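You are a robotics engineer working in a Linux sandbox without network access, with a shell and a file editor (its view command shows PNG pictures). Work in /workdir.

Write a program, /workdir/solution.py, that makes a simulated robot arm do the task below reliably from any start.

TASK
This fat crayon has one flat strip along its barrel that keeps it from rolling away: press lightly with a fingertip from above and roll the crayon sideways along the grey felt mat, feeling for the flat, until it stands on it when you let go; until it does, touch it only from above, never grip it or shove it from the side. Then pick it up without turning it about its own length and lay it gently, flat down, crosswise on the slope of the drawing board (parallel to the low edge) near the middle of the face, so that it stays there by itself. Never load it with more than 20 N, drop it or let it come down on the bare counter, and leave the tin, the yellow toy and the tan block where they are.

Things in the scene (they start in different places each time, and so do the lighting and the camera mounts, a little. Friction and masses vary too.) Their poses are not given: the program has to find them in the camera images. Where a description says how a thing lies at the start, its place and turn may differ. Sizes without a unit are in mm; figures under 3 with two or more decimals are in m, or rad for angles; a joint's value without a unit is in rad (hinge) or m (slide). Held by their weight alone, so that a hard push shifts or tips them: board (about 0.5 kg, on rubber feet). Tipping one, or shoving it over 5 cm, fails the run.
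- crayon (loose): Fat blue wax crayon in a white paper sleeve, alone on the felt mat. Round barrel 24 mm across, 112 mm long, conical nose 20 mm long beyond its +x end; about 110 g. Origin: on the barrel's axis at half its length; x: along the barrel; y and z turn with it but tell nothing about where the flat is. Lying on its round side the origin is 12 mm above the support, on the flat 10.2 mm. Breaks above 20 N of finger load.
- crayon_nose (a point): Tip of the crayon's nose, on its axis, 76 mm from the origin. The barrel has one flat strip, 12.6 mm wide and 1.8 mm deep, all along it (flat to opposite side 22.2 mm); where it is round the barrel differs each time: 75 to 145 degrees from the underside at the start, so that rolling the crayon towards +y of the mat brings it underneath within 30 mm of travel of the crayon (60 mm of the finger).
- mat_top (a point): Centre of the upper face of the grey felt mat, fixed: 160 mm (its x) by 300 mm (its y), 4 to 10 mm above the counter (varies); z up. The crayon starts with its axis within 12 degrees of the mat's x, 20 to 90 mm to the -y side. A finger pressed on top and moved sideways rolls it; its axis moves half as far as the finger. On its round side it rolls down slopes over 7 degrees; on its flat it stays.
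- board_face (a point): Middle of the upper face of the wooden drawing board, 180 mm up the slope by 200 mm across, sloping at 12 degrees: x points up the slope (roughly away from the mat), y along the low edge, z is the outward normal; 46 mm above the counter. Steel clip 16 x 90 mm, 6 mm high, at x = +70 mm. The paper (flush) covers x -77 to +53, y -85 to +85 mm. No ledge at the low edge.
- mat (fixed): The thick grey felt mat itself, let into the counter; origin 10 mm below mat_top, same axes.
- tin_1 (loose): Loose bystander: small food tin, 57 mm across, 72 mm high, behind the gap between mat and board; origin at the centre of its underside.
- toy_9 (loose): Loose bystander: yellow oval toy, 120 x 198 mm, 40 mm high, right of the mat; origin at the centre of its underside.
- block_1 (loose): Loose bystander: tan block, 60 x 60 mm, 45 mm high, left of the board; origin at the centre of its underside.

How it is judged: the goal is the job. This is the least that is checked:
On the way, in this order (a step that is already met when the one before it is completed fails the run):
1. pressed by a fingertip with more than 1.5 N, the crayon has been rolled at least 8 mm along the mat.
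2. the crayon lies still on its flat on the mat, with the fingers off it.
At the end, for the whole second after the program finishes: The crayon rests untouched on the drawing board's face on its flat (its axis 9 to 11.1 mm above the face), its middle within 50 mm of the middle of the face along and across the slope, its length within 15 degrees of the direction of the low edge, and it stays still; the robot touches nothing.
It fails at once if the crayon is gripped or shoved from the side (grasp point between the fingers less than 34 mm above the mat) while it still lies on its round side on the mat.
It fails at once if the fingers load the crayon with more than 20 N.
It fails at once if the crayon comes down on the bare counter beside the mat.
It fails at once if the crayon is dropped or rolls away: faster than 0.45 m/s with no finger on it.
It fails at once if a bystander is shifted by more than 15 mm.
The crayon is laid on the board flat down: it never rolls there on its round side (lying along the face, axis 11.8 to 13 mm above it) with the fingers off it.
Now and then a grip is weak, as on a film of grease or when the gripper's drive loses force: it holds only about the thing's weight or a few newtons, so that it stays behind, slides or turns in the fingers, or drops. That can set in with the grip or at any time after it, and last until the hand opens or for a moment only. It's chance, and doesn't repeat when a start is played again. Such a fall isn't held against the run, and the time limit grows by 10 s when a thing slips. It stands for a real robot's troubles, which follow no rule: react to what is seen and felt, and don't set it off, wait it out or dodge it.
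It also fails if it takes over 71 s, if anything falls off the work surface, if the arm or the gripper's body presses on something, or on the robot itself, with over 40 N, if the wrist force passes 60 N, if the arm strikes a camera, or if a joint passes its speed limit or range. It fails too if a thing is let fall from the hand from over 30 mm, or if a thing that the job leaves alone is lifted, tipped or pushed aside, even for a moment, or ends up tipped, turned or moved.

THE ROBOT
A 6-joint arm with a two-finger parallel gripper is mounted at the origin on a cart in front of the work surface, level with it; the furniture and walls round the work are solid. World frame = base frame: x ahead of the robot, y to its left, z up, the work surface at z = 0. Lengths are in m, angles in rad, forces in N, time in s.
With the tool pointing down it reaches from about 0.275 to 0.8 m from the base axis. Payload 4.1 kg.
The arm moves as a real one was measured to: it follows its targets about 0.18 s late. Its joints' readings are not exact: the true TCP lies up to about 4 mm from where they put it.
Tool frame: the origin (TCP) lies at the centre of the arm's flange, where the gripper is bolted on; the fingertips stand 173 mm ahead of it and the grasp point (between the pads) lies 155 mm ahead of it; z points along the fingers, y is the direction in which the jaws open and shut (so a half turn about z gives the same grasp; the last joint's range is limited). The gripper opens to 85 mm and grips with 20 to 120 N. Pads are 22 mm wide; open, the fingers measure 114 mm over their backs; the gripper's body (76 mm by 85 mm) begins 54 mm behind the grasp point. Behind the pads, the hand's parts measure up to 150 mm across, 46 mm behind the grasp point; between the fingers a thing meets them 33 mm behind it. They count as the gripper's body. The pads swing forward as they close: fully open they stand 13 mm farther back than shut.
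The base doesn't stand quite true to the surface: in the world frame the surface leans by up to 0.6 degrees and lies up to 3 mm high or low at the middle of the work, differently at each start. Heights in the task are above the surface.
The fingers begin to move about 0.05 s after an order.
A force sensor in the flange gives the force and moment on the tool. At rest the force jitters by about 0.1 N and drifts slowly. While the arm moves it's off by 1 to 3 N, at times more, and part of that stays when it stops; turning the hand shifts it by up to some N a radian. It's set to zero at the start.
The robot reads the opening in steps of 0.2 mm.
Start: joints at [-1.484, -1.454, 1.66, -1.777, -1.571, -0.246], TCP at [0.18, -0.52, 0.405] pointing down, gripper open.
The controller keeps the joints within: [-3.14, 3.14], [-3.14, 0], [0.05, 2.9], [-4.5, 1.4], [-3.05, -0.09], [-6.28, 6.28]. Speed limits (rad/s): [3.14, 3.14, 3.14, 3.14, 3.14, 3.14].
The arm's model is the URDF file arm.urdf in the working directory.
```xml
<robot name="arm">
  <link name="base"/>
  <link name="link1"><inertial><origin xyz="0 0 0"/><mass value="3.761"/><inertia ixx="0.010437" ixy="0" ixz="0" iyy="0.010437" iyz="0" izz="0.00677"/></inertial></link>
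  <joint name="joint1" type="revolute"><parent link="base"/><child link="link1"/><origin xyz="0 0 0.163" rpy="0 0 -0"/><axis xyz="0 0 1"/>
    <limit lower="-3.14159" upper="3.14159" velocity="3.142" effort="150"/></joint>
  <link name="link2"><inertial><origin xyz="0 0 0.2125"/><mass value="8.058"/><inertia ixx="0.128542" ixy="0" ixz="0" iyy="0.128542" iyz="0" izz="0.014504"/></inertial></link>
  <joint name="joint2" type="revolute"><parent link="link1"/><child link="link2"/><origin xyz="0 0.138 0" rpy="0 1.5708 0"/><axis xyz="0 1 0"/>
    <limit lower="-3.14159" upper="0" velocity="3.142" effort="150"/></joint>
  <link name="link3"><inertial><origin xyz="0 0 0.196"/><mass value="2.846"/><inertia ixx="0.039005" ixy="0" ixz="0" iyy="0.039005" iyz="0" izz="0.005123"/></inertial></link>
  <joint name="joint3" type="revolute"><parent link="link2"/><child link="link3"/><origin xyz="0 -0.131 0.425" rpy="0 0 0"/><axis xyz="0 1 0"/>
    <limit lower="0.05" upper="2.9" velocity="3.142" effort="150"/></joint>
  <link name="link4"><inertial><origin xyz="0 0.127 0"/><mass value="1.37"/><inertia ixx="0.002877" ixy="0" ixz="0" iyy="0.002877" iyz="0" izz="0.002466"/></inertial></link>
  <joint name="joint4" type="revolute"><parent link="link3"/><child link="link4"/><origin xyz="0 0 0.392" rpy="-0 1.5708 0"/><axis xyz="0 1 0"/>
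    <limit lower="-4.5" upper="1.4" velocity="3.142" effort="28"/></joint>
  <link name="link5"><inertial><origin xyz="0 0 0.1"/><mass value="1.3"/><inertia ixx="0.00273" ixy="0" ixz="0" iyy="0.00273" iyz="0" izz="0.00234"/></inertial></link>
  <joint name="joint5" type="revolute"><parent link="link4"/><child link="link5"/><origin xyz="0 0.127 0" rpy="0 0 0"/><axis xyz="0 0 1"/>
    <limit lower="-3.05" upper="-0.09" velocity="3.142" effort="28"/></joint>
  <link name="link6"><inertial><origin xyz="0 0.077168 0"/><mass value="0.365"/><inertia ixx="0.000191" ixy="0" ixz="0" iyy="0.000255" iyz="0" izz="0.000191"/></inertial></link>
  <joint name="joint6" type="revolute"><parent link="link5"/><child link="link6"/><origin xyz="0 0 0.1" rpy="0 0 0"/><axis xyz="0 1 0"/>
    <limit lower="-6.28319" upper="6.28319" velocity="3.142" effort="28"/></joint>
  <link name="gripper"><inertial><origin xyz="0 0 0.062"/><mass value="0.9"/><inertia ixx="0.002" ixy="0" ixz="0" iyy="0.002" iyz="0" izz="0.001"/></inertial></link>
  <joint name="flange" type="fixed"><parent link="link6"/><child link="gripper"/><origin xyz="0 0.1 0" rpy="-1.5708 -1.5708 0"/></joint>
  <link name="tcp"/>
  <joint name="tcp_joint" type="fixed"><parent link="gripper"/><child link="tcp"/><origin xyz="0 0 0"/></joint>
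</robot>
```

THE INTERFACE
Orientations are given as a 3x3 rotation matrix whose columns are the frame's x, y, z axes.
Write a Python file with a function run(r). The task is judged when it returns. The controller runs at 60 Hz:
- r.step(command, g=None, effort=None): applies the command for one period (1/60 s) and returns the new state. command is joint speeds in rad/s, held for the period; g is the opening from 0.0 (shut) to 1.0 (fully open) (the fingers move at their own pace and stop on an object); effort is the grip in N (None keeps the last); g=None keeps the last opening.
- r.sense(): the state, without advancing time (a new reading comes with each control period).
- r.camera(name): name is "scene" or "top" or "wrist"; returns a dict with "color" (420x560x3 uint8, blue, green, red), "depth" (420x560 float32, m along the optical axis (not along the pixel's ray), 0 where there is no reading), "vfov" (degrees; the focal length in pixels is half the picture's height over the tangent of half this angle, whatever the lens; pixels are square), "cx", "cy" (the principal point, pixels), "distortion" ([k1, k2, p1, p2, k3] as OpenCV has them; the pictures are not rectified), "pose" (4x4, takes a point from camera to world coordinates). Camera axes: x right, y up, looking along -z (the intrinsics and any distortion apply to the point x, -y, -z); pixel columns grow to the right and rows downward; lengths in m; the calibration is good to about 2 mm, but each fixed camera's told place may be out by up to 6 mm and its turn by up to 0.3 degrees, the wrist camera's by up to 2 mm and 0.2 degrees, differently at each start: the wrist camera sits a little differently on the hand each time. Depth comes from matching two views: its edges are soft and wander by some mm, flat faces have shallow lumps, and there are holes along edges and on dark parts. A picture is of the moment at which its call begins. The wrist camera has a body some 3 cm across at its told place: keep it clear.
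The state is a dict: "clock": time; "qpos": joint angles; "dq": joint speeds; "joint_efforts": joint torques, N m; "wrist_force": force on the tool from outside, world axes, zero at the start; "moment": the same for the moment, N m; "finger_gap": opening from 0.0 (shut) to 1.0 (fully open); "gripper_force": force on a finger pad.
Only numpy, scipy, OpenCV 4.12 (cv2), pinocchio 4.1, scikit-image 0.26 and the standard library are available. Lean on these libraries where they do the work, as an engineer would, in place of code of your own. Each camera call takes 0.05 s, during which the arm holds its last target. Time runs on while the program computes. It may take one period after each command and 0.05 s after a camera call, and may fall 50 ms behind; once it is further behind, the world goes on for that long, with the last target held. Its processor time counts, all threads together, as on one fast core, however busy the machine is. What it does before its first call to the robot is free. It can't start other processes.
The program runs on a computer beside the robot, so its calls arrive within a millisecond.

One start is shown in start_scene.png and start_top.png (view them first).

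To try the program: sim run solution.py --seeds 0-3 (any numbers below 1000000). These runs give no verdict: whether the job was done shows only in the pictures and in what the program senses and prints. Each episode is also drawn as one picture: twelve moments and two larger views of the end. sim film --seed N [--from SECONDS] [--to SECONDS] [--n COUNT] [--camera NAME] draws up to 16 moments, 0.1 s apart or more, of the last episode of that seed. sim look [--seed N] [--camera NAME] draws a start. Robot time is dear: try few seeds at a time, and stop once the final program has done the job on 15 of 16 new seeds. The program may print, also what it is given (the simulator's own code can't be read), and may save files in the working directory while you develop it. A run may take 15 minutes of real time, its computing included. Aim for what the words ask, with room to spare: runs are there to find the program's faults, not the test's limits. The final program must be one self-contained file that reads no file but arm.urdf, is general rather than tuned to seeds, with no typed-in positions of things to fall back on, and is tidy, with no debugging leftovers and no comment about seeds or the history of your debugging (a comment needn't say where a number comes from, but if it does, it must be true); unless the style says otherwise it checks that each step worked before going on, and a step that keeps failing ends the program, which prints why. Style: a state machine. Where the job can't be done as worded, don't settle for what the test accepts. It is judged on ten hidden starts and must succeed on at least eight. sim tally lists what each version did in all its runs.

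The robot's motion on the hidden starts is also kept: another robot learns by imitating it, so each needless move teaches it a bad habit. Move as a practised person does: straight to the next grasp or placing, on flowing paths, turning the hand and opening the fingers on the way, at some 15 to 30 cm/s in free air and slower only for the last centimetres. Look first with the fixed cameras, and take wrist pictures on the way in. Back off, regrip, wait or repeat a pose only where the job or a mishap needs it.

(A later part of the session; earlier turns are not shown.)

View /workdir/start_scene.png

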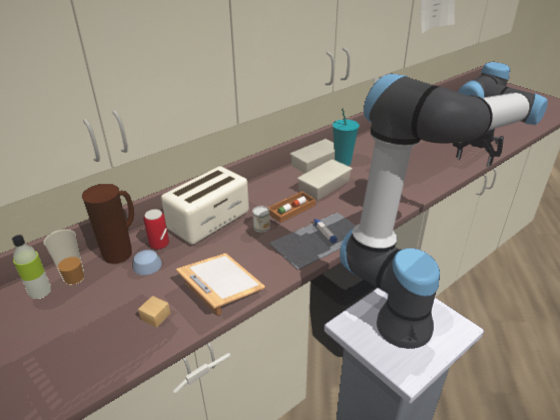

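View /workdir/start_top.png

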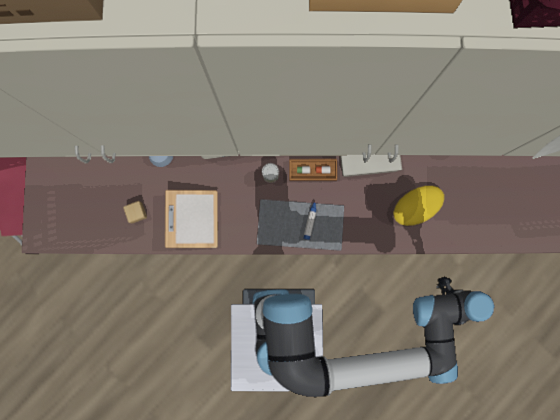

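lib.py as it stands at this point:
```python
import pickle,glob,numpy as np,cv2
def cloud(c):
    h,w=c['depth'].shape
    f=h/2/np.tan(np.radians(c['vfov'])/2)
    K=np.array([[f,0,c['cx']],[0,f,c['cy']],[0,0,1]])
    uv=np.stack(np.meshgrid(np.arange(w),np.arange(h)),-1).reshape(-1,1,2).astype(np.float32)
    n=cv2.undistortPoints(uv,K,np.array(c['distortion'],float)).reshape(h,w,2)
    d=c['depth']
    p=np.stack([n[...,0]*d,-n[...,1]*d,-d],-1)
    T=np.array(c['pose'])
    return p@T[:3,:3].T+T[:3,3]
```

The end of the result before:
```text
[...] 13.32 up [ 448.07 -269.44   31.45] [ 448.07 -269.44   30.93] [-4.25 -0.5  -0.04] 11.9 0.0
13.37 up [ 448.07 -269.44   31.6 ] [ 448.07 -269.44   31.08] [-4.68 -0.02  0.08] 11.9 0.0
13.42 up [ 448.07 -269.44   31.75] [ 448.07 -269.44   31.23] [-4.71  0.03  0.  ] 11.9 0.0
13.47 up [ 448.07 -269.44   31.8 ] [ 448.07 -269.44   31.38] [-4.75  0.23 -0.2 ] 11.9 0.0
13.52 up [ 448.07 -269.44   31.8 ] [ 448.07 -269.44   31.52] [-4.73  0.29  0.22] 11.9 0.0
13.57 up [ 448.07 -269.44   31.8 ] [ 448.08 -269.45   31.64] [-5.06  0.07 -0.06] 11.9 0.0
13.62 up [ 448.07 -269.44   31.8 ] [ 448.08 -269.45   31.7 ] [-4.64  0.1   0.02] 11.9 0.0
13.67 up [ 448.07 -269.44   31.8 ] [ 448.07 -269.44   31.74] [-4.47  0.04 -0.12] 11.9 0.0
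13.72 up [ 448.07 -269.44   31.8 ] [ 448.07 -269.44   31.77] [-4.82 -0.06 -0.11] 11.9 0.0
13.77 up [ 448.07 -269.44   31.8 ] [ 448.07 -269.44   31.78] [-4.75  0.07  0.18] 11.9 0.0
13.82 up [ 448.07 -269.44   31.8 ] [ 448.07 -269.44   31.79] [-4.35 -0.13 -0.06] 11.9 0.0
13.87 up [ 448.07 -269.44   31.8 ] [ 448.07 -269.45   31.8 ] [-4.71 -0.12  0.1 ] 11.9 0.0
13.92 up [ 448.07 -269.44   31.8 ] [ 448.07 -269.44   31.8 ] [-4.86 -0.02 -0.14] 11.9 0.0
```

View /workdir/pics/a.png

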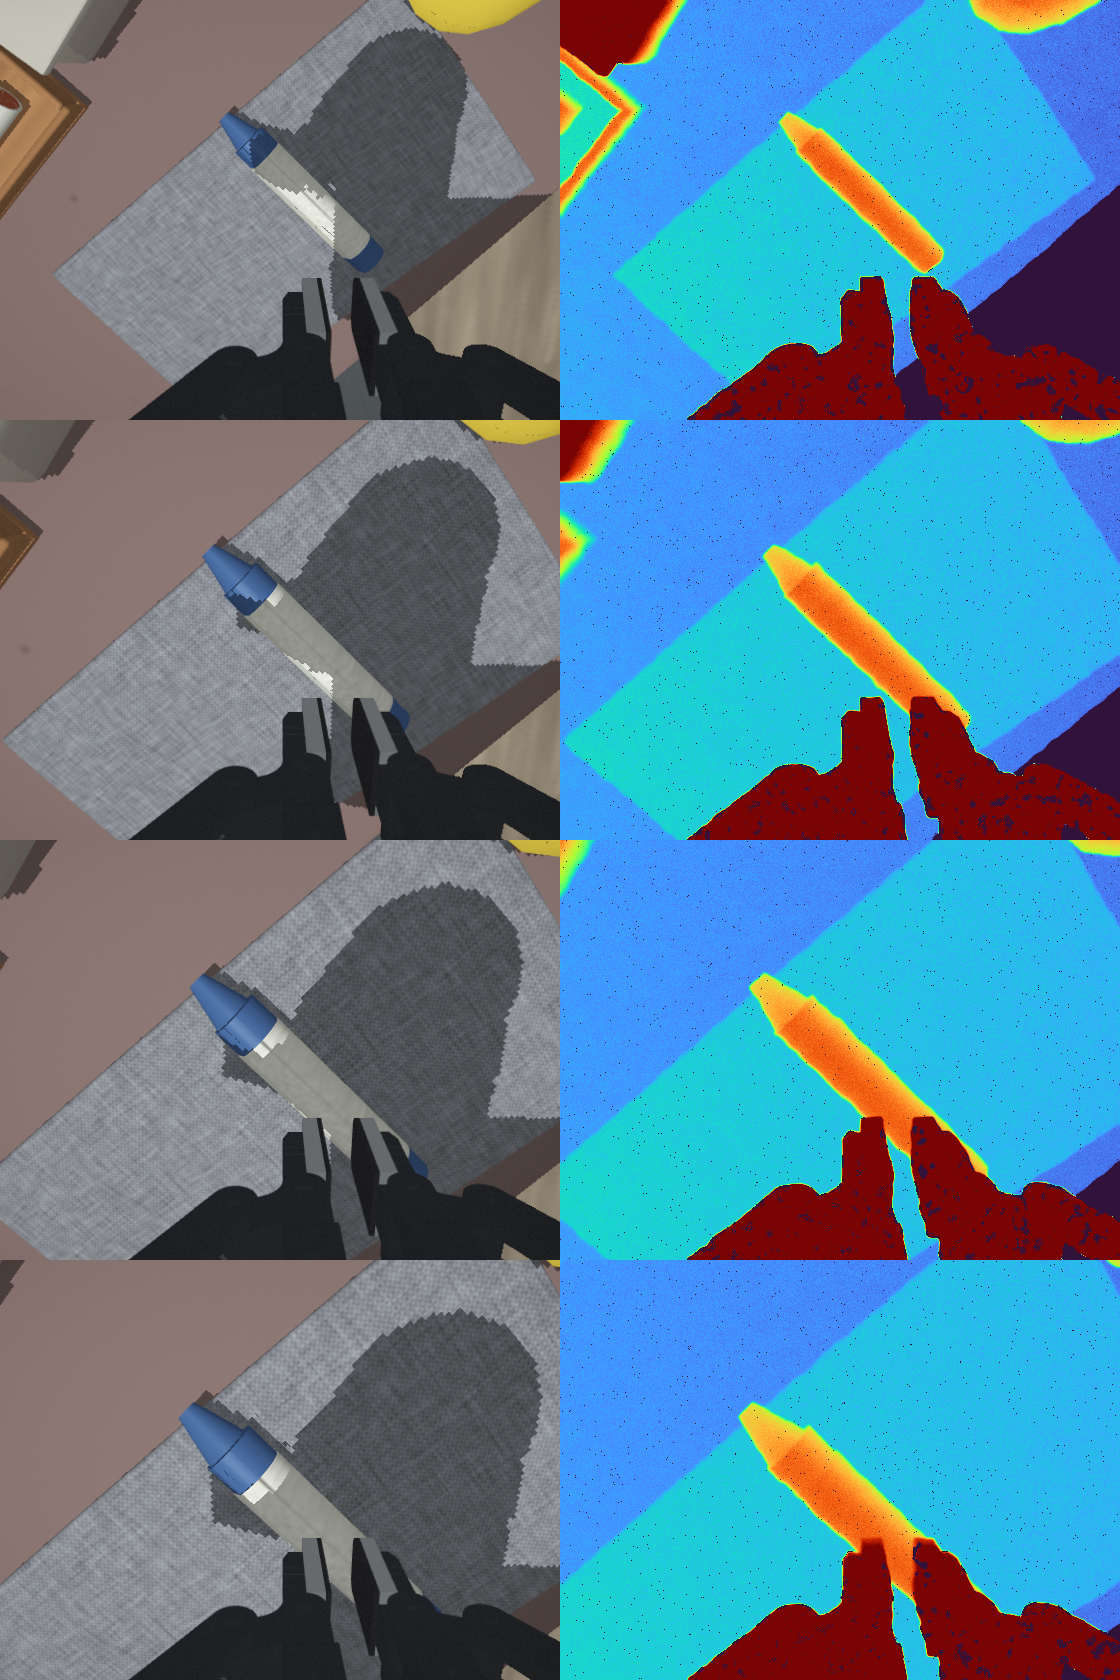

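```bash
cd /workdir; cat > p2.py <<'E'
from lib import *
from scipy.optimize import least_squares
import sys
np.set_printoptions(precision=2,suppress=True)
o=pickle.load(open('d/e1.pkl','rb'));c0=o['c']
ims=[]
for c in o['im']:
    P=cloud(c)[c['depth']>0].reshape(-1,3)
    d=P-c0
    m=(abs(d[:,0])<.05)&(abs(d[:,1])<.06)&(abs(d[:,1])>.025)&(P[:,2]<.015)&(P[:,2]>-.01)
    A=np.c_[d[m,:2],np.ones(m.sum())];k=np.linalg.lstsq(A,P[m,2],rcond=None)[0]
    h=P[:,2]-np.c_[d[:,:2],np.ones(len(d))]@k
    m=(abs(d[:,0])<.04)&(abs(d[:,1])<.03)&(h>.017)&(h<.027)
    f=lambda x:np.hypot(d[m,1]-x[0]-x[1]*d[m,0],h[m]-x[2])-.012
    x=least_squares(f,[0,0,.012],loss='soft_l1',f_scale=.0003).x
    print('plane',k*1000,'fit',x*1000,f(x).std()*1000)
    m=(abs(d[:,0])<.045)&(abs(d[:,1])<.03)&(h<.03)&(h>-.003)
    im=np.full((330,600,3),255,np.uint8)
    im[(310-h[m]*1e4).astype(int).clip(0,329),(300+(d[m,1]-x[0]-x[1]*d[m,0])*1e4).astype(int).clip(0,599)]=0
    cv2.circle(im,(300,190),120,(0,0,255));ims.append(im)
ims.append(cv2.resize(o['im'][3]['color'][120:285,120:420],None,fx=2,fy=2))
cv2.imwrite('pics/a.png',np.vstack([np.hstack(ims[:3]),np.hstack(ims[3:])]))
E
python3 p2.py
```

View /workdir/pics/a.png

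```text
plane [7.02 7.39 6.98] fit [ -0.16 -32.62  11.76] 0.655135512324326
plane [6.21 8.1  6.94] fit [ -0.23 -29.35  11.76] 0.718896379317427
plane [6.18 7.73 6.92] fit [ -0.14 -32.6   11.87] 1.0915837741395513
plane [5.79 7.79 6.9 ] fit [ -0.15 -26.06  11.92] 1.2559539381753244
plane [5.91 8.02 6.87] fit [ -0.4  -20.67  11.85] 1.4026490741632778
```

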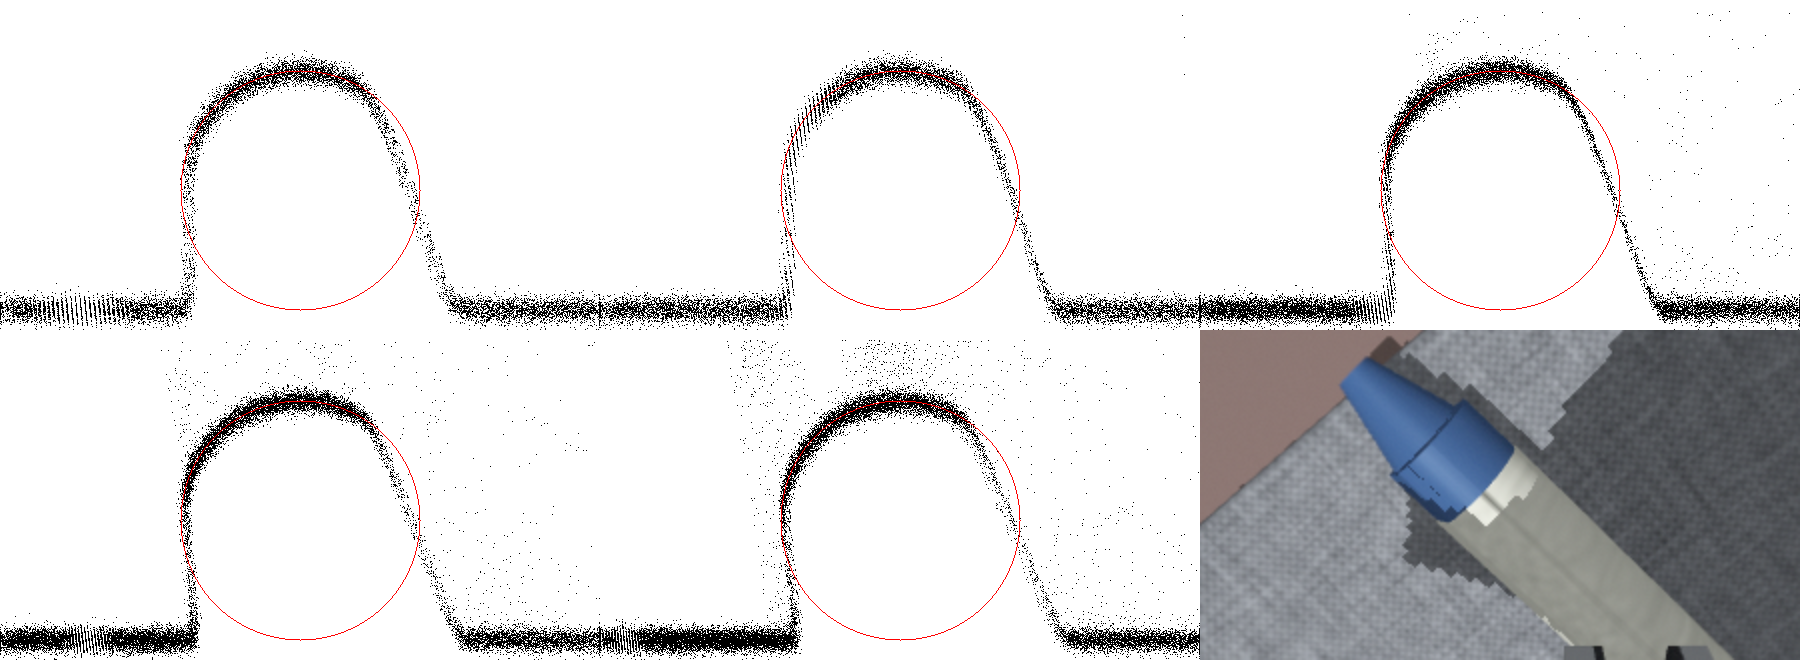

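```bash
cd /workdir; cat > p3.py <<'E'
from lib import *
import pinocchio as pin
m=pin.buildModelFromUrdf('arm.urdf');d=m.createData();fid=m.getFrameId('tcp')
S=[pickle.load(open(f,'rb')) for f in sorted(glob.glob('d/start*'))]
pin.framesForwardKinematics(m,d,S[0]['s']['qpos']);M=np.linalg.inv(d.oMf[fid].homogeneous)@S[0]['wrist']['pose']
o=pickle.load(open('d/e1.pkl','rb'))
rows=[]
for c in [s['wrist'] for s in S]+[o['im'][1],o['im'][3]]:
    c=dict(c,pose=M);P=cloud(c);k=(c['depth']>0)&(P[...,2]>.135)&(P[...,2]<.185)&(abs(P[...,1])<.06)&(abs(P[...,0])<.02)
    p=P[k]*1000;col=c['color'][k]
    a=np.full((260,1440,3),255,np.uint8)
    a[((185-p[:,2])*5).astype(int),((p[:,1]+60)*6).astype(int)]=col
    t=p[:,2]>152
    a[((20-p[t,0])*6).astype(int),720+((p[t,1]+60)*6).astype(int)]=col[t]
    a[:,360]=a[:,1080]=a[60,:720]=a[54,720:]=(0,0,255)
    rows.append(a)
cv2.imwrite('pics/a.png',np.vstack(rows))
E
python3 p3.py
```

View /workdir/pics/a.png

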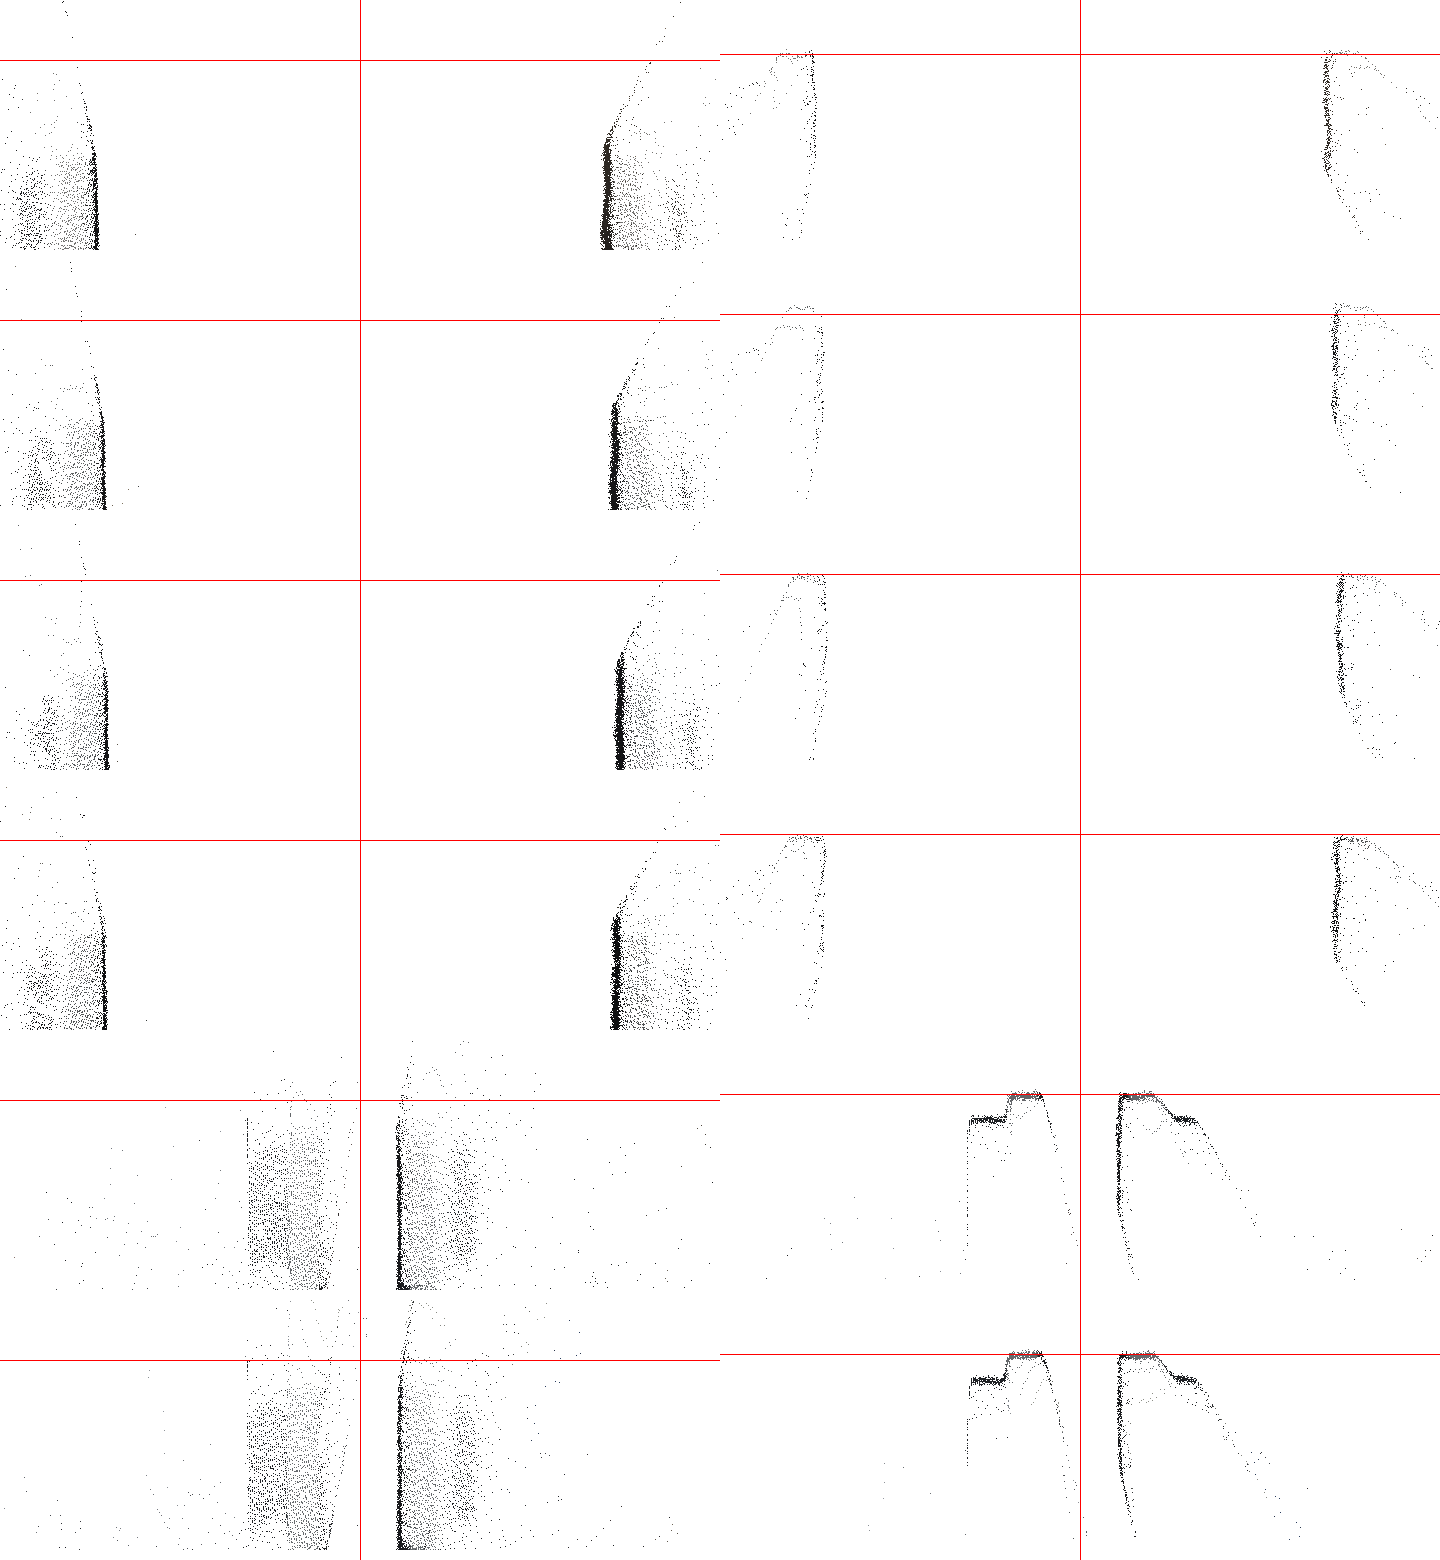

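```bash
cd /workdir; cat > e2_main.py <<'E'
from scipy.optimize import least_squares
def fine(v,c,u):
    s=np.array([-u[1],u[0],0]);P=v.P[::2,::2][v.depth[::2,::2]>0];d=P-c;x,y=d@u,d@s
    m=(abs(x)<.05)&(abs(y)<.06)&(abs(y)>.03)&(P[:,2]<.02)&(P[:,2]>-.01)
    A=np.c_[x,y,np.ones(len(x))];k=np.linalg.lstsq(A[m],P[m,2],rcond=None)[0];h=P[:,2]-A@k
    m=(abs(x)<.045)&(abs(y)<.03)&(h>.017)&(h<.026)
    p=least_squares(lambda p:np.hypot(y[m]-p[0]-p[1]*x[m],h[m]-p[2])-.012,[np.median(y[m]),0,.012],loss='soft_l1',f_scale=.0003).x
    print('fine',k*1e3,p*1e3)
    c=c+s*p[0];c[2]=k[2]+p[2];u=u+s*p[1];return c,u/np.linalg.norm(u)
def run(r):
    a=Arm(r); out={'im':[]}
    top=r.camera('top'); out['top']=top
    c,u=coarse_crayon(View('top',top)); yaw=np.arctan2(u[1],u[0]); print(c,yaw)
    a.g=0.16
    R=down(yaw-np.radians(45))
    a.move(c+[0,0,.10],R,2.2); a.wait(.3); out['im'].append(r.camera('wrist'))
    c,u=fine(View('wrist',out['im'][-1]),c,u); side=np.array([-u[1],u[0],0]); yaw=np.arctan2(u[1],u[0]);R=down(yaw-np.radians(45))
    a.move(c-side*.014+[0,0,.016],R,1.); a.tag='touch'
    for i in range(600):
        a.step(a.p-[0,0,.005*DT])
        if a.s['gripper_force']>.2: break
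    a.tag='roll';p0=a.p.copy();s=0;h0=None
    for i in range(400):
        F=2*a.s['gripper_force'];h=a.tip[2]+.00006*F
        if i>25: s+=.015*DT
        p=p0+side*s;p[2]=a.p[2]+.3*(h-.00012*5-a.p[2]);a.step(p)
        if i==25:h0=h
        if s>.062 or (h0 and h<h0-.0016):break
    a.tag='hold';a.wait(.5);a.tag='up'
    a.move(a.p+[0,0,.012],R,.5);a.g=.5
    c=c+side*s/2
    a.move(c+[0,0,.03],down(yaw),1.);a.wait(.3); out['im'].append(r.camera('wrist'))
    c,u=fine(View('wrist',out['im'][-1]),c,u);yaw=np.arctan2(u[1],u[0])
    a.move(c-[0,0,.006],down(yaw),.8);a.g=30/85;a.wait(.4);a.tag='close'
    for i in range(300):
        a.g-=.004/85*60*DT*1000/60; a.step()
        if a.s['gripper_force']>7:break
    a.tag='held';a.wait(.6);a.tag='lift';a.move(a.p+[0,0,.02],a.R,.6);a.wait(.5);out['im'].append(r.camera('wrist'))
    out['log']=a.log; out['c']=c;out['side']=side
    pickle.dump(out,open('d/e2.pkl','wb'))
E
cat core.py e2_main.py > e2.py; sim run e2.py --seeds 1
cat > p4.py <<'E'
from lib import *
o=pickle.load(open('d/e2.pkl','rb'))
cv2.imwrite('pics/a.png',np.hstack([c['color'] for c in o['im']]))
np.set_printoptions(precision=2,suppress=True)
L=o['log']
for i,l in enumerate(L):
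    if (l['tag'] in('roll','hold') and i%3==0): print(f"{l['clock']:.2f}",l['tag'],np.array([l['p']@o['side'],l['tip']@o['side'],l['p'][2],l['tip'][2],l['tip'][2]+.00012*l['gripper_force']])*1000,l['wrist_force'],round(l['finger_gap']*85,1),round(l['gripper_force'],2))
    if (l['tag'] in('close','held','lift') and i%3==0): print(f"{l['clock']:.2f}",l['tag'],round(l['g']*85,2),l['wrist_force'],round(l['finger_gap']*85,1),round(l['gripper_force'],2))
E
python3 p4.py
```

View /workdir/pics/a.png

```text
seed 1: ran (17.67 s)
  peaks (forces smoothed over 0.04 s; joint_speed as a share of its limit): {'wrist_N': 9.44, 'joint_speed': 0.37}
  printed:
    [ 0.44557452 -0.12402122  0.01999998] 0.07885442
    fine [-5.96553062  2.25643759  7.01184706] [ -7.50989699 -22.35341416  11.73493976]
    fine [-9.17284682  0.78503144  6.96640373] [ 0.30511303 11.86191246 11.71885605]
seed 1 drawn, picture: /workdir/pics/film_6_1.png
1 run
4.77 roll [-170.49 -170.51   29.09   29.8    29.89] [2.03 3.45 1.5 ] 13.5 0.73
4.82 roll [-170.49 -170.57   29.2    29.63   29.83] [1.7  3.23 3.42] 13.5 1.7
4.87 roll [-170.49 -170.62   29.22   29.55   29.81] [1.53 2.66 4.67] 13.5 2.21
4.92 roll [-170.49 -170.66   29.21   29.52   29.81] [1.27 2.73 4.93] 13.5 2.41
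4.97 roll [-170.49 -170.68   29.21   29.5    29.8 ] [0.74 2.62 5.13] 13.5 2.5
5.02 roll [-170.49 -170.69   29.2    29.49   29.8 ] [0.79 2.71 5.44] 13.5 2.56
5.07 roll [-170.49 -170.69   29.2    29.49   29.8 ] [0.83 2.32 5.7 ] 13.5 2.6
5.12 roll [-170.49 -170.69   29.2    29.48   29.8 ] [1.02 2.64 5.83] 13.5 2.63
5.17 roll [-170.49 -170.7    29.2    29.48   29.8 ] [0.69 2.74 5.39] 13.5 2.65
5.22 roll [-169.99 -170.7    29.2    29.48   29.8 ] [0.71 2.66 5.82] 13.5 2.66
5.27 roll [-169.24 -170.62   29.2    29.48   29.8 ] [0.68 2.81 5.73] 13.5 2.68
5.32 roll [-168.49 -170.42   29.2    29.48   29.81] [0.81 2.43 6.29] 13.5 2.73
5.37 roll [-167.74 -170.03   29.21   29.48   29.82] [0.77 2.58 6.31] 13.5 2.84
5.42 roll [-166.99 -169.51   29.23   29.49   29.85] [0.81 2.41 6.03] 13.5 2.97
5.47 roll [-166.24 -168.9    29.25   29.5    29.87] [0.21 2.55 6.52] 13.5 3.07
5.52 roll [-165.49 -168.23   29.27   29.51   29.89] [0.46 2.28 6.81] 13.5 3.13
5.57 roll [-164.74 -167.53   29.29   29.53   29.91] [0.81 2.83 6.9 ] 13.5 3.16
5.62 roll [-163.99 -166.8    29.31   29.55   29.92] [0.02 2.71 6.38] 13.5 3.14
5.67 roll [-163.24 -166.06   29.32   29.56   29.94] [-0.1   2.3   6.37] 13.5 3.12
5.72 roll [-162.49 -165.31   29.33   29.58   29.94] [-0.05  2.59  5.99] 13.5 3.08
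5.77 roll [-161.74 -164.56   29.34   29.59   29.95] [-0.01  2.65  6.05] 13.5 3.0
5.82 roll [-160.99 -163.8    29.35   29.59   29.95] [0.25 2.47 5.67] 13.5 2.95
5.87 roll [-160.24 -163.05   29.35   29.61   29.96] [0.68 2.59 6.  ] 13.5 2.92
5.92 roll [-159.49 -162.3    29.35   29.61   29.95] [0.05 2.47 5.6 ] 13.5 2.88
5.97 roll [-158.74 -161.55   29.35   29.61   29.95] [-0.26  2.79  5.64] 13.5 2.82
6.02 roll [-157.99 -160.8    29.35   29.61   29.94] [0.37 2.92 5.36] 13.5 2.78
6.07 roll [-157.24 -160.04   29.35   29.61   29.94] [0.6  2.51 5.72] 13.5 2.78
6.12 roll [-156.49 -159.29   29.35   29.62   29.95] [0.48 2.8  5.48] 13.5 2.77
6.17 roll [-155.74 -158.54   29.35   29.62   29.95] [0.36 2.26 5.35] 13.5 2.74
6.22 roll [-154.99 -157.79   29.35   29.61   29.94] [0.29 2.87 5.67] 13.5 2.73
6.27 roll [-154.24 -157.04   29.34   29.61   29.94] [0.07 2.8  5.58] 13.5 2.74
6.32 roll [-153.49 -156.29   29.34   29.61   29.94] [0.02 2.57 5.07] 13.5 2.75
6.37 roll [-152.74 -155.55   29.34   29.61   29.94] [0.08 2.39 5.06] 13.5 2.74
6.42 roll [-151.99 -154.79   29.34   29.61   29.93] [0.44 2.66 5.58] 13.5 2.72
6.47 roll [-151.24 -154.04   29.33   29.6    29.93] [0.52 2.78 5.2 ] 13.5 2.73
6.52 roll [-150.49 -153.29   29.33   29.6    29.93] [0.39 2.3  5.52] 13.5 2.73
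6.57 roll [-149.74 -152.54   29.33   29.6    29.92] [0.75 2.98 5.34] 13.5 2.7
6.62 roll [-148.99 -151.79   29.32   29.59   29.91] [0.6  2.68 5.24] 13.5 2.66
6.67 roll [-148.24 -151.04   29.31   29.58   29.9 ] [0.45 2.5  5.92] 13.5 2.64
6.72 roll [-147.49 -150.28   29.3    29.57   29.89] [0.32 2.24 5.38] 13.5 2.63
6.77 roll [-146.74 -149.53   29.29   29.57   29.89] [0.62 2.36 5.56] 13.5 2.61
6.82 roll [-145.99 -148.78   29.28   29.57   29.88] [0.76 2.82 4.77] 13.5 2.59
6.87 roll [-145.24 -148.03   29.27   29.55   29.86] [0.95 2.94 5.01] 13.5 2.58
6.92 roll [-144.49 -147.28   29.27   29.54   29.85] [0.24 2.87 4.97] 13.5 2.61
6.97 roll [-143.74 -146.54   29.26   29.54   29.85] [0.71 2.7  5.84] 13.5 2.65
7.02 roll [-142.99 -145.79   29.26   29.53   29.85] [1.04 2.47 5.58] 13.5 2.66
7.07 roll [-142.24 -145.04   29.25   29.53   29.85] [0.91 2.29 5.3 ] 13.5 2.7
7.12 roll [-141.49 -144.3    29.25   29.52   29.86] [-0.03  2.76  5.84] 13.5 2.78
7.17 roll [-140.74 -143.55   29.26   29.52   29.86] [0.26 2.48 5.56] 13.5 2.87
7.22 roll [-139.99 -142.81   29.26   29.52   29.87] [0.54 2.79 5.92] 13.5 2.93
7.27 roll [-139.24 -142.07   29.28   29.53   29.89] [0.48 2.05 5.99] 13.5 3.0
7.32 roll [-138.49 -141.33   29.29   29.54   29.91] [0.22 2.05 6.57] 13.5 3.08
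7.37 roll [-137.74 -140.57   29.31   29.55   29.92] [-0.03  2.2   6.74] 13.5 3.13
7.42 roll [-136.99 -139.83   29.33   29.56   29.94] [-0.07  2.14  6.2 ] 13.5 3.16
7.47 roll [-136.24 -139.08   29.34   29.58   29.96] [0.36 2.19 6.72] 13.5 3.14
7.52 roll [-135.49 -138.32   29.35   29.59   29.96] [-0.05  2.53  6.51] 13.5 3.08
7.57 roll [-134.74 -137.57   29.36   29.6    29.96] [-0.13  2.59  5.98] 13.5 2.99
7.62 roll [-133.99 -136.8    29.35   29.6    29.94] [0.11 2.95 5.3 ] 13.5 2.84
7.67 roll [-133.24 -136.03   29.34   29.59   29.91] [0.65 2.27 5.36] 13.5 2.67
7.72 roll [-132.49 -135.26   29.31   29.57   29.87] [0.86 2.87 5.47] 13.5 2.5
7.77 roll [-131.74 -134.49   29.28   29.55   29.83] [0.99 2.77 5.11] 13.5 2.3
7.82 roll [-130.99 -133.72   29.23   29.52   29.77] [0.79 2.95 4.98] 13.5 2.1
7.87 roll [-130.24 -132.95   29.18   29.48   29.71] [0.99 3.03 3.99] 13.5 1.9
7.92 roll [-129.49 -132.18   29.11   29.43   29.63] [0.81 2.78 3.53] 13.5 1.71
7.97 roll [-128.74 -131.42   29.04   29.38   29.56] [1.97 2.89 3.24] 13.5 1.52
8.02 roll [-127.99 -130.65   28.96   29.31   29.47] [1.54 3.16 3.22] 13.5 1.32
8.07 roll [-127.24 -129.89   28.87   29.23   29.37] [1.35 3.65 2.33] 13.5 1.14
8.12 roll [-126.49 -129.13   28.78   29.15   29.26] [1.49 3.14 2.36] 13.5 0.94
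8.17 roll [-125.74 -128.36   28.67   29.05   29.14] [1.94 3.17 1.56] 13.5 0.74
8.22 roll [-124.99 -127.6    28.55   28.95   29.01] [1.94 3.55 0.64] 13.5 0.55
8.27 roll [-124.24 -126.84   28.42   28.83   28.88] [1.64 3.06 0.39] 13.5 0.35
8.32 roll [-123.49 -126.08   28.29   28.71   28.73] [1.8  2.67 0.16] 13.5 0.11
8.37 roll [-122.74 -125.35   28.14   28.59   28.59] [1.83 2.48 0.51] 13.5 0.0
8.42 roll [-121.99 -124.6    28.01   28.47   28.47] [2.27 2.7  0.39] 13.5 0.0
8.47 roll [-121.24 -123.86   27.88   28.34   28.34] [ 2.29  2.6  -0.06] 13.5 0.0
8.52 roll [-120.49 -123.11   27.75   28.21   28.25] [1.72 2.36 0.99] 13.5 0.36
8.57 roll [-119.74 -122.47   27.71   28.16   28.35] [1.1  1.67 3.1 ] 13.5 1.58
8.62 roll [-118.99 -121.84   27.76   28.13   28.45] [0.45 1.41 5.22] 13.5 2.64
8.67 roll [-118.24 -121.19   27.85   28.14   28.55] [-0.46  1.14  7.01] 13.5 3.48
8.72 roll [-117.49 -120.51   27.95   28.18   28.66] [-0.71  0.86  7.88] 13.5 4.02
8.77 roll [-116.74 -119.8    28.05   28.23   28.75] [-0.34  0.79  8.77] 13.5 4.31
8.82 roll [-115.99 -119.06   28.14   28.3    28.83] [-0.95  0.69  9.14] 13.5 4.42
8.87 roll [-115.24 -118.3    28.22   28.37   28.9 ] [-1.17  1.18  9.24] 13.5 4.4
8.92 roll [-114.49 -117.52   28.29   28.44   28.96] [-1.35  1.7   8.52] 13.5 4.3
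8.97 roll [-113.74 -116.74   28.35   28.5    29.  ] [-0.76  1.63  8.3 ] 13.5 4.14
9.02 roll [-112.99 -115.96   28.39   28.55   29.03] [-0.5   1.82  7.53] 13.5 3.94
9.07 roll [-112.24 -115.16   28.42   28.6    29.05] [-0.39  2.38  7.34] 13.5 3.7
9.12 roll [-111.49 -114.38   28.44   28.63   29.04] [-0.12  2.18  7.03] 13.5 3.41
9.17 roll [-110.74 -113.58   28.44   28.65   29.02] [-0.04  2.22  6.31] 13.5 3.12
9.22 roll [-109.99 -112.8    28.42   28.66   29.  ] [0.55 2.82 6.07] 13.5 2.84
9.27 roll [-109.24 -112.01   28.4    28.65   28.95] [0.68 3.29 5.04] 13.5 2.56
9.32 roll [-108.49 -111.23   28.35   28.62   28.89] [0.46 3.42 4.4 ] 13.5 2.28
9.37 hold [-108.49 -110.46   28.35   28.58   28.83] [0.91 2.94 4.25] 13.5 2.02
9.42 hold [-108.49 -109.77   28.35   28.54   28.76] [0.82 3.44 3.47] 13.5 1.8
9.47 hold [-108.49 -109.29   28.35   28.51   28.71] [1.25 3.3  3.21] 13.5 1.63
9.52 hold [-108.49 -108.98   28.35   28.49   28.67] [1.2  3.23 3.19] 13.5 1.53
9.57 hold [-108.49 -108.8    28.35   28.48   28.65] [1.4  2.98 3.08] 13.5 1.47
9.62 hold [-108.49 -108.69   28.35   28.47   28.64] [1.31 3.43 3.08] 13.5 1.44
9.67 hold [-108.49 -108.62   28.35   28.46   28.63] [1.41 3.3  2.81] 13.5 1.42
9.72 hold [-108.49 -108.58   28.35   28.46   28.63] [1.55 3.12 2.95] 13.5 1.41
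9.77 hold [-108.49 -108.56   28.35   28.45   28.62] [1.59 3.14 3.11] 13.5 1.4
9.82 hold [-108.49 -108.55   28.35   28.46   28.62] [1.33 3.29 2.91] 13.5 1.4
12.92 close 29.8 [1.98 8.48 0.66] 30.1 0.0
12.97 close 29.6 [2.27 8.54 0.33] 29.9 0.0
13.02 close 29.4 [2.31 8.27 0.32] 29.7 0.0
13.07 close 29.2 [2.38 8.29 0.49] 29.5 0.0
13.12 close 29.0 [2.5  8.44 0.4 ] 29.3 0.0
13.17 close 28.8 [2.15 8.81 0.54] 29.1 0.0
13.22 close 28.6 [2.53 8.13 0.62] 28.9 0.0
13.27 close 28.4 [2.3  8.72 0.26] 28.7 0.0
13.32 close 28.2 [2.11 8.51 0.58] 28.5 0.0
13.37 close 28.0 [2.56 8.46 0.6 ] 28.3 0.0
13.42 close 27.8 [2.21 8.52 0.4 ] 28.1 0.0
13.47 close 27.6 [2.46 8.44 0.59] 27.9 0.0
13.52 close 27.4 [2.14 8.81 0.64] 27.7 0.0
13.57 close 27.2 [2.28 8.41 0.46] 27.5 0.0
13.62 close 27.0 [2.24 8.45 0.2 ] 27.3 0.0
13.67 close 26.8 [2.44 8.46 0.57] 27.1 0.0
13.72 close 26.6 [1.76 8.19 0.26] 26.9 0.0
13.77 close 26.4 [2.29 8.54 0.37] 26.7 0.01
13.82 close 26.2 [2.29 8.4  0.42] 26.5 0.08
13.87 close 26.0 [2.57 8.7  0.37] 26.3 0.03
13.92 close 25.8 [2.24 8.64 0.58] 26.1 0.04
13.97 close 25.6 [2.01 8.26 0.14] 25.9 0.03
14.02 close 25.4 [2.29 8.43 0.08] 25.7 0.0
14.07 close 25.2 [2.16 8.37 0.63] 25.5 0.0
14.12 close 25.0 [2.33 8.31 0.26] 25.3 0.0
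14.17 close 24.8 [2.43 8.29 0.34] 25.1 0.0
14.22 close 24.6 [ 2.37  8.4  -0.04] 24.9 0.0
14.27 close 24.4 [2.35 8.4  0.23] 24.7 0.02
14.32 close 24.2 [1.99 8.28 0.25] 24.5 0.0
14.37 close 24.0 [2.16 8.3  0.1 ] 24.3 0.07
14.42 close 23.8 [ 2.04  8.6  -0.05] 24.1 0.07
14.47 close 23.6 [2.05 8.59 0.12] 23.9 0.25
14.52 close 23.4 [2.05 8.6  0.57] 23.7 2.16
14.57 close 23.2 [1.62 8.41 0.96] 23.5 4.57
14.62 close 23.0 [1.78 8.74 1.01] 23.3 7.19
14.67 held 23.0 [1.94 8.68 1.47] 23.3 9.97
14.72 held 23.0 [1.67 8.58 1.42] 23.3 10.19
14.77 held 23.0 [1.98 8.82 1.47] 23.3 10.19
14.82 held 23.0 [1.71 8.43 1.21] 23.3 10.19
14.87 held 23.0 [1.6  8.75 1.1 ] 23.3 10.19
14.92 held 23.0 [1.78 8.88 1.29] 23.3 10.19
14.97 held 23.0 [1.82 8.79 1.2 ] 23.3 10.19
15.02 held 23.0 [1.85 8.29 1.39] 23.3 10.19
15.07 held 23.0 [1.81 8.84 1.44] 23.3 10.19
15.12 held 23.0 [1.52 8.92 1.28] 23.3 10.19
15.17 held 23.0 [1.65 8.79 1.37] 23.3 10.19
15.22 held 23.0 [1.67 8.94 1.22] 23.3 10.19
15.27 lift 23.0 [1.6  8.85 1.51] 23.3 10.19
15.32 lift 23.0 [2.38 8.8  0.18] 23.3 10.14
15.37 lift 23.0 [ 2.39  8.08 -0.75] 23.3 10.1
15.42 lift 23.0 [ 2.59  8.17 -0.94] 23.3 10.11
15.47 lift 23.0 [ 2.36  7.98 -1.3 ] 23.3 10.11
15.52 lift 23.0 [ 2.4   8.51 -1.44] 23.3 10.11
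15.57 lift 23.0 [ 2.11  8.35 -1.81] 23.3 10.11
15.62 lift 23.0 [ 2.09  8.14 -1.55] 23.3 10.11
15.67 lift 23.0 [ 1.99  8.4  -1.7 ] 23.3 10.11
15.72 lift 23.0 [ 2.47  8.53 -1.69] 23.3 10.11
15.77 lift 23.0 [ 2.53  8.91 -1.93] 23.3 10.11
15.82 lift 23.0 [ 2.39  8.32 -1.86] 23.3 10.11
15.87 lift 23.0 [ 2.02  7.83 -1.11] 23.3 10.11
15.92 lift 23.0 [ 2.46  8.66 -1.23] 23.3 10.11
15.97 lift 23.0 [ 2.1   8.41 -1.01] 23.3 10.11
16.02 lift 23.0 [ 2.3   8.19 -1.03] 23.3 10.11
16.07 lift 23.0 [ 1.91  8.19 -1.34] 23.3 10.11
16.12 lift 23.0 [ 2.07  8.15 -1.4 ] 23.3 10.11
16.17 lift 23.0 [ 2.35  8.2  -1.07] 23.3 10.11
16.22 lift 23.0 [ 2.2   7.8  -1.15] 23.3 10.11
16.27 lift 23.0 [ 1.94  8.21 -1.17] 23.3 10.11
16.32 lift 23.0 [ 2.22  8.45 -1.12] 23.3 10.11
```

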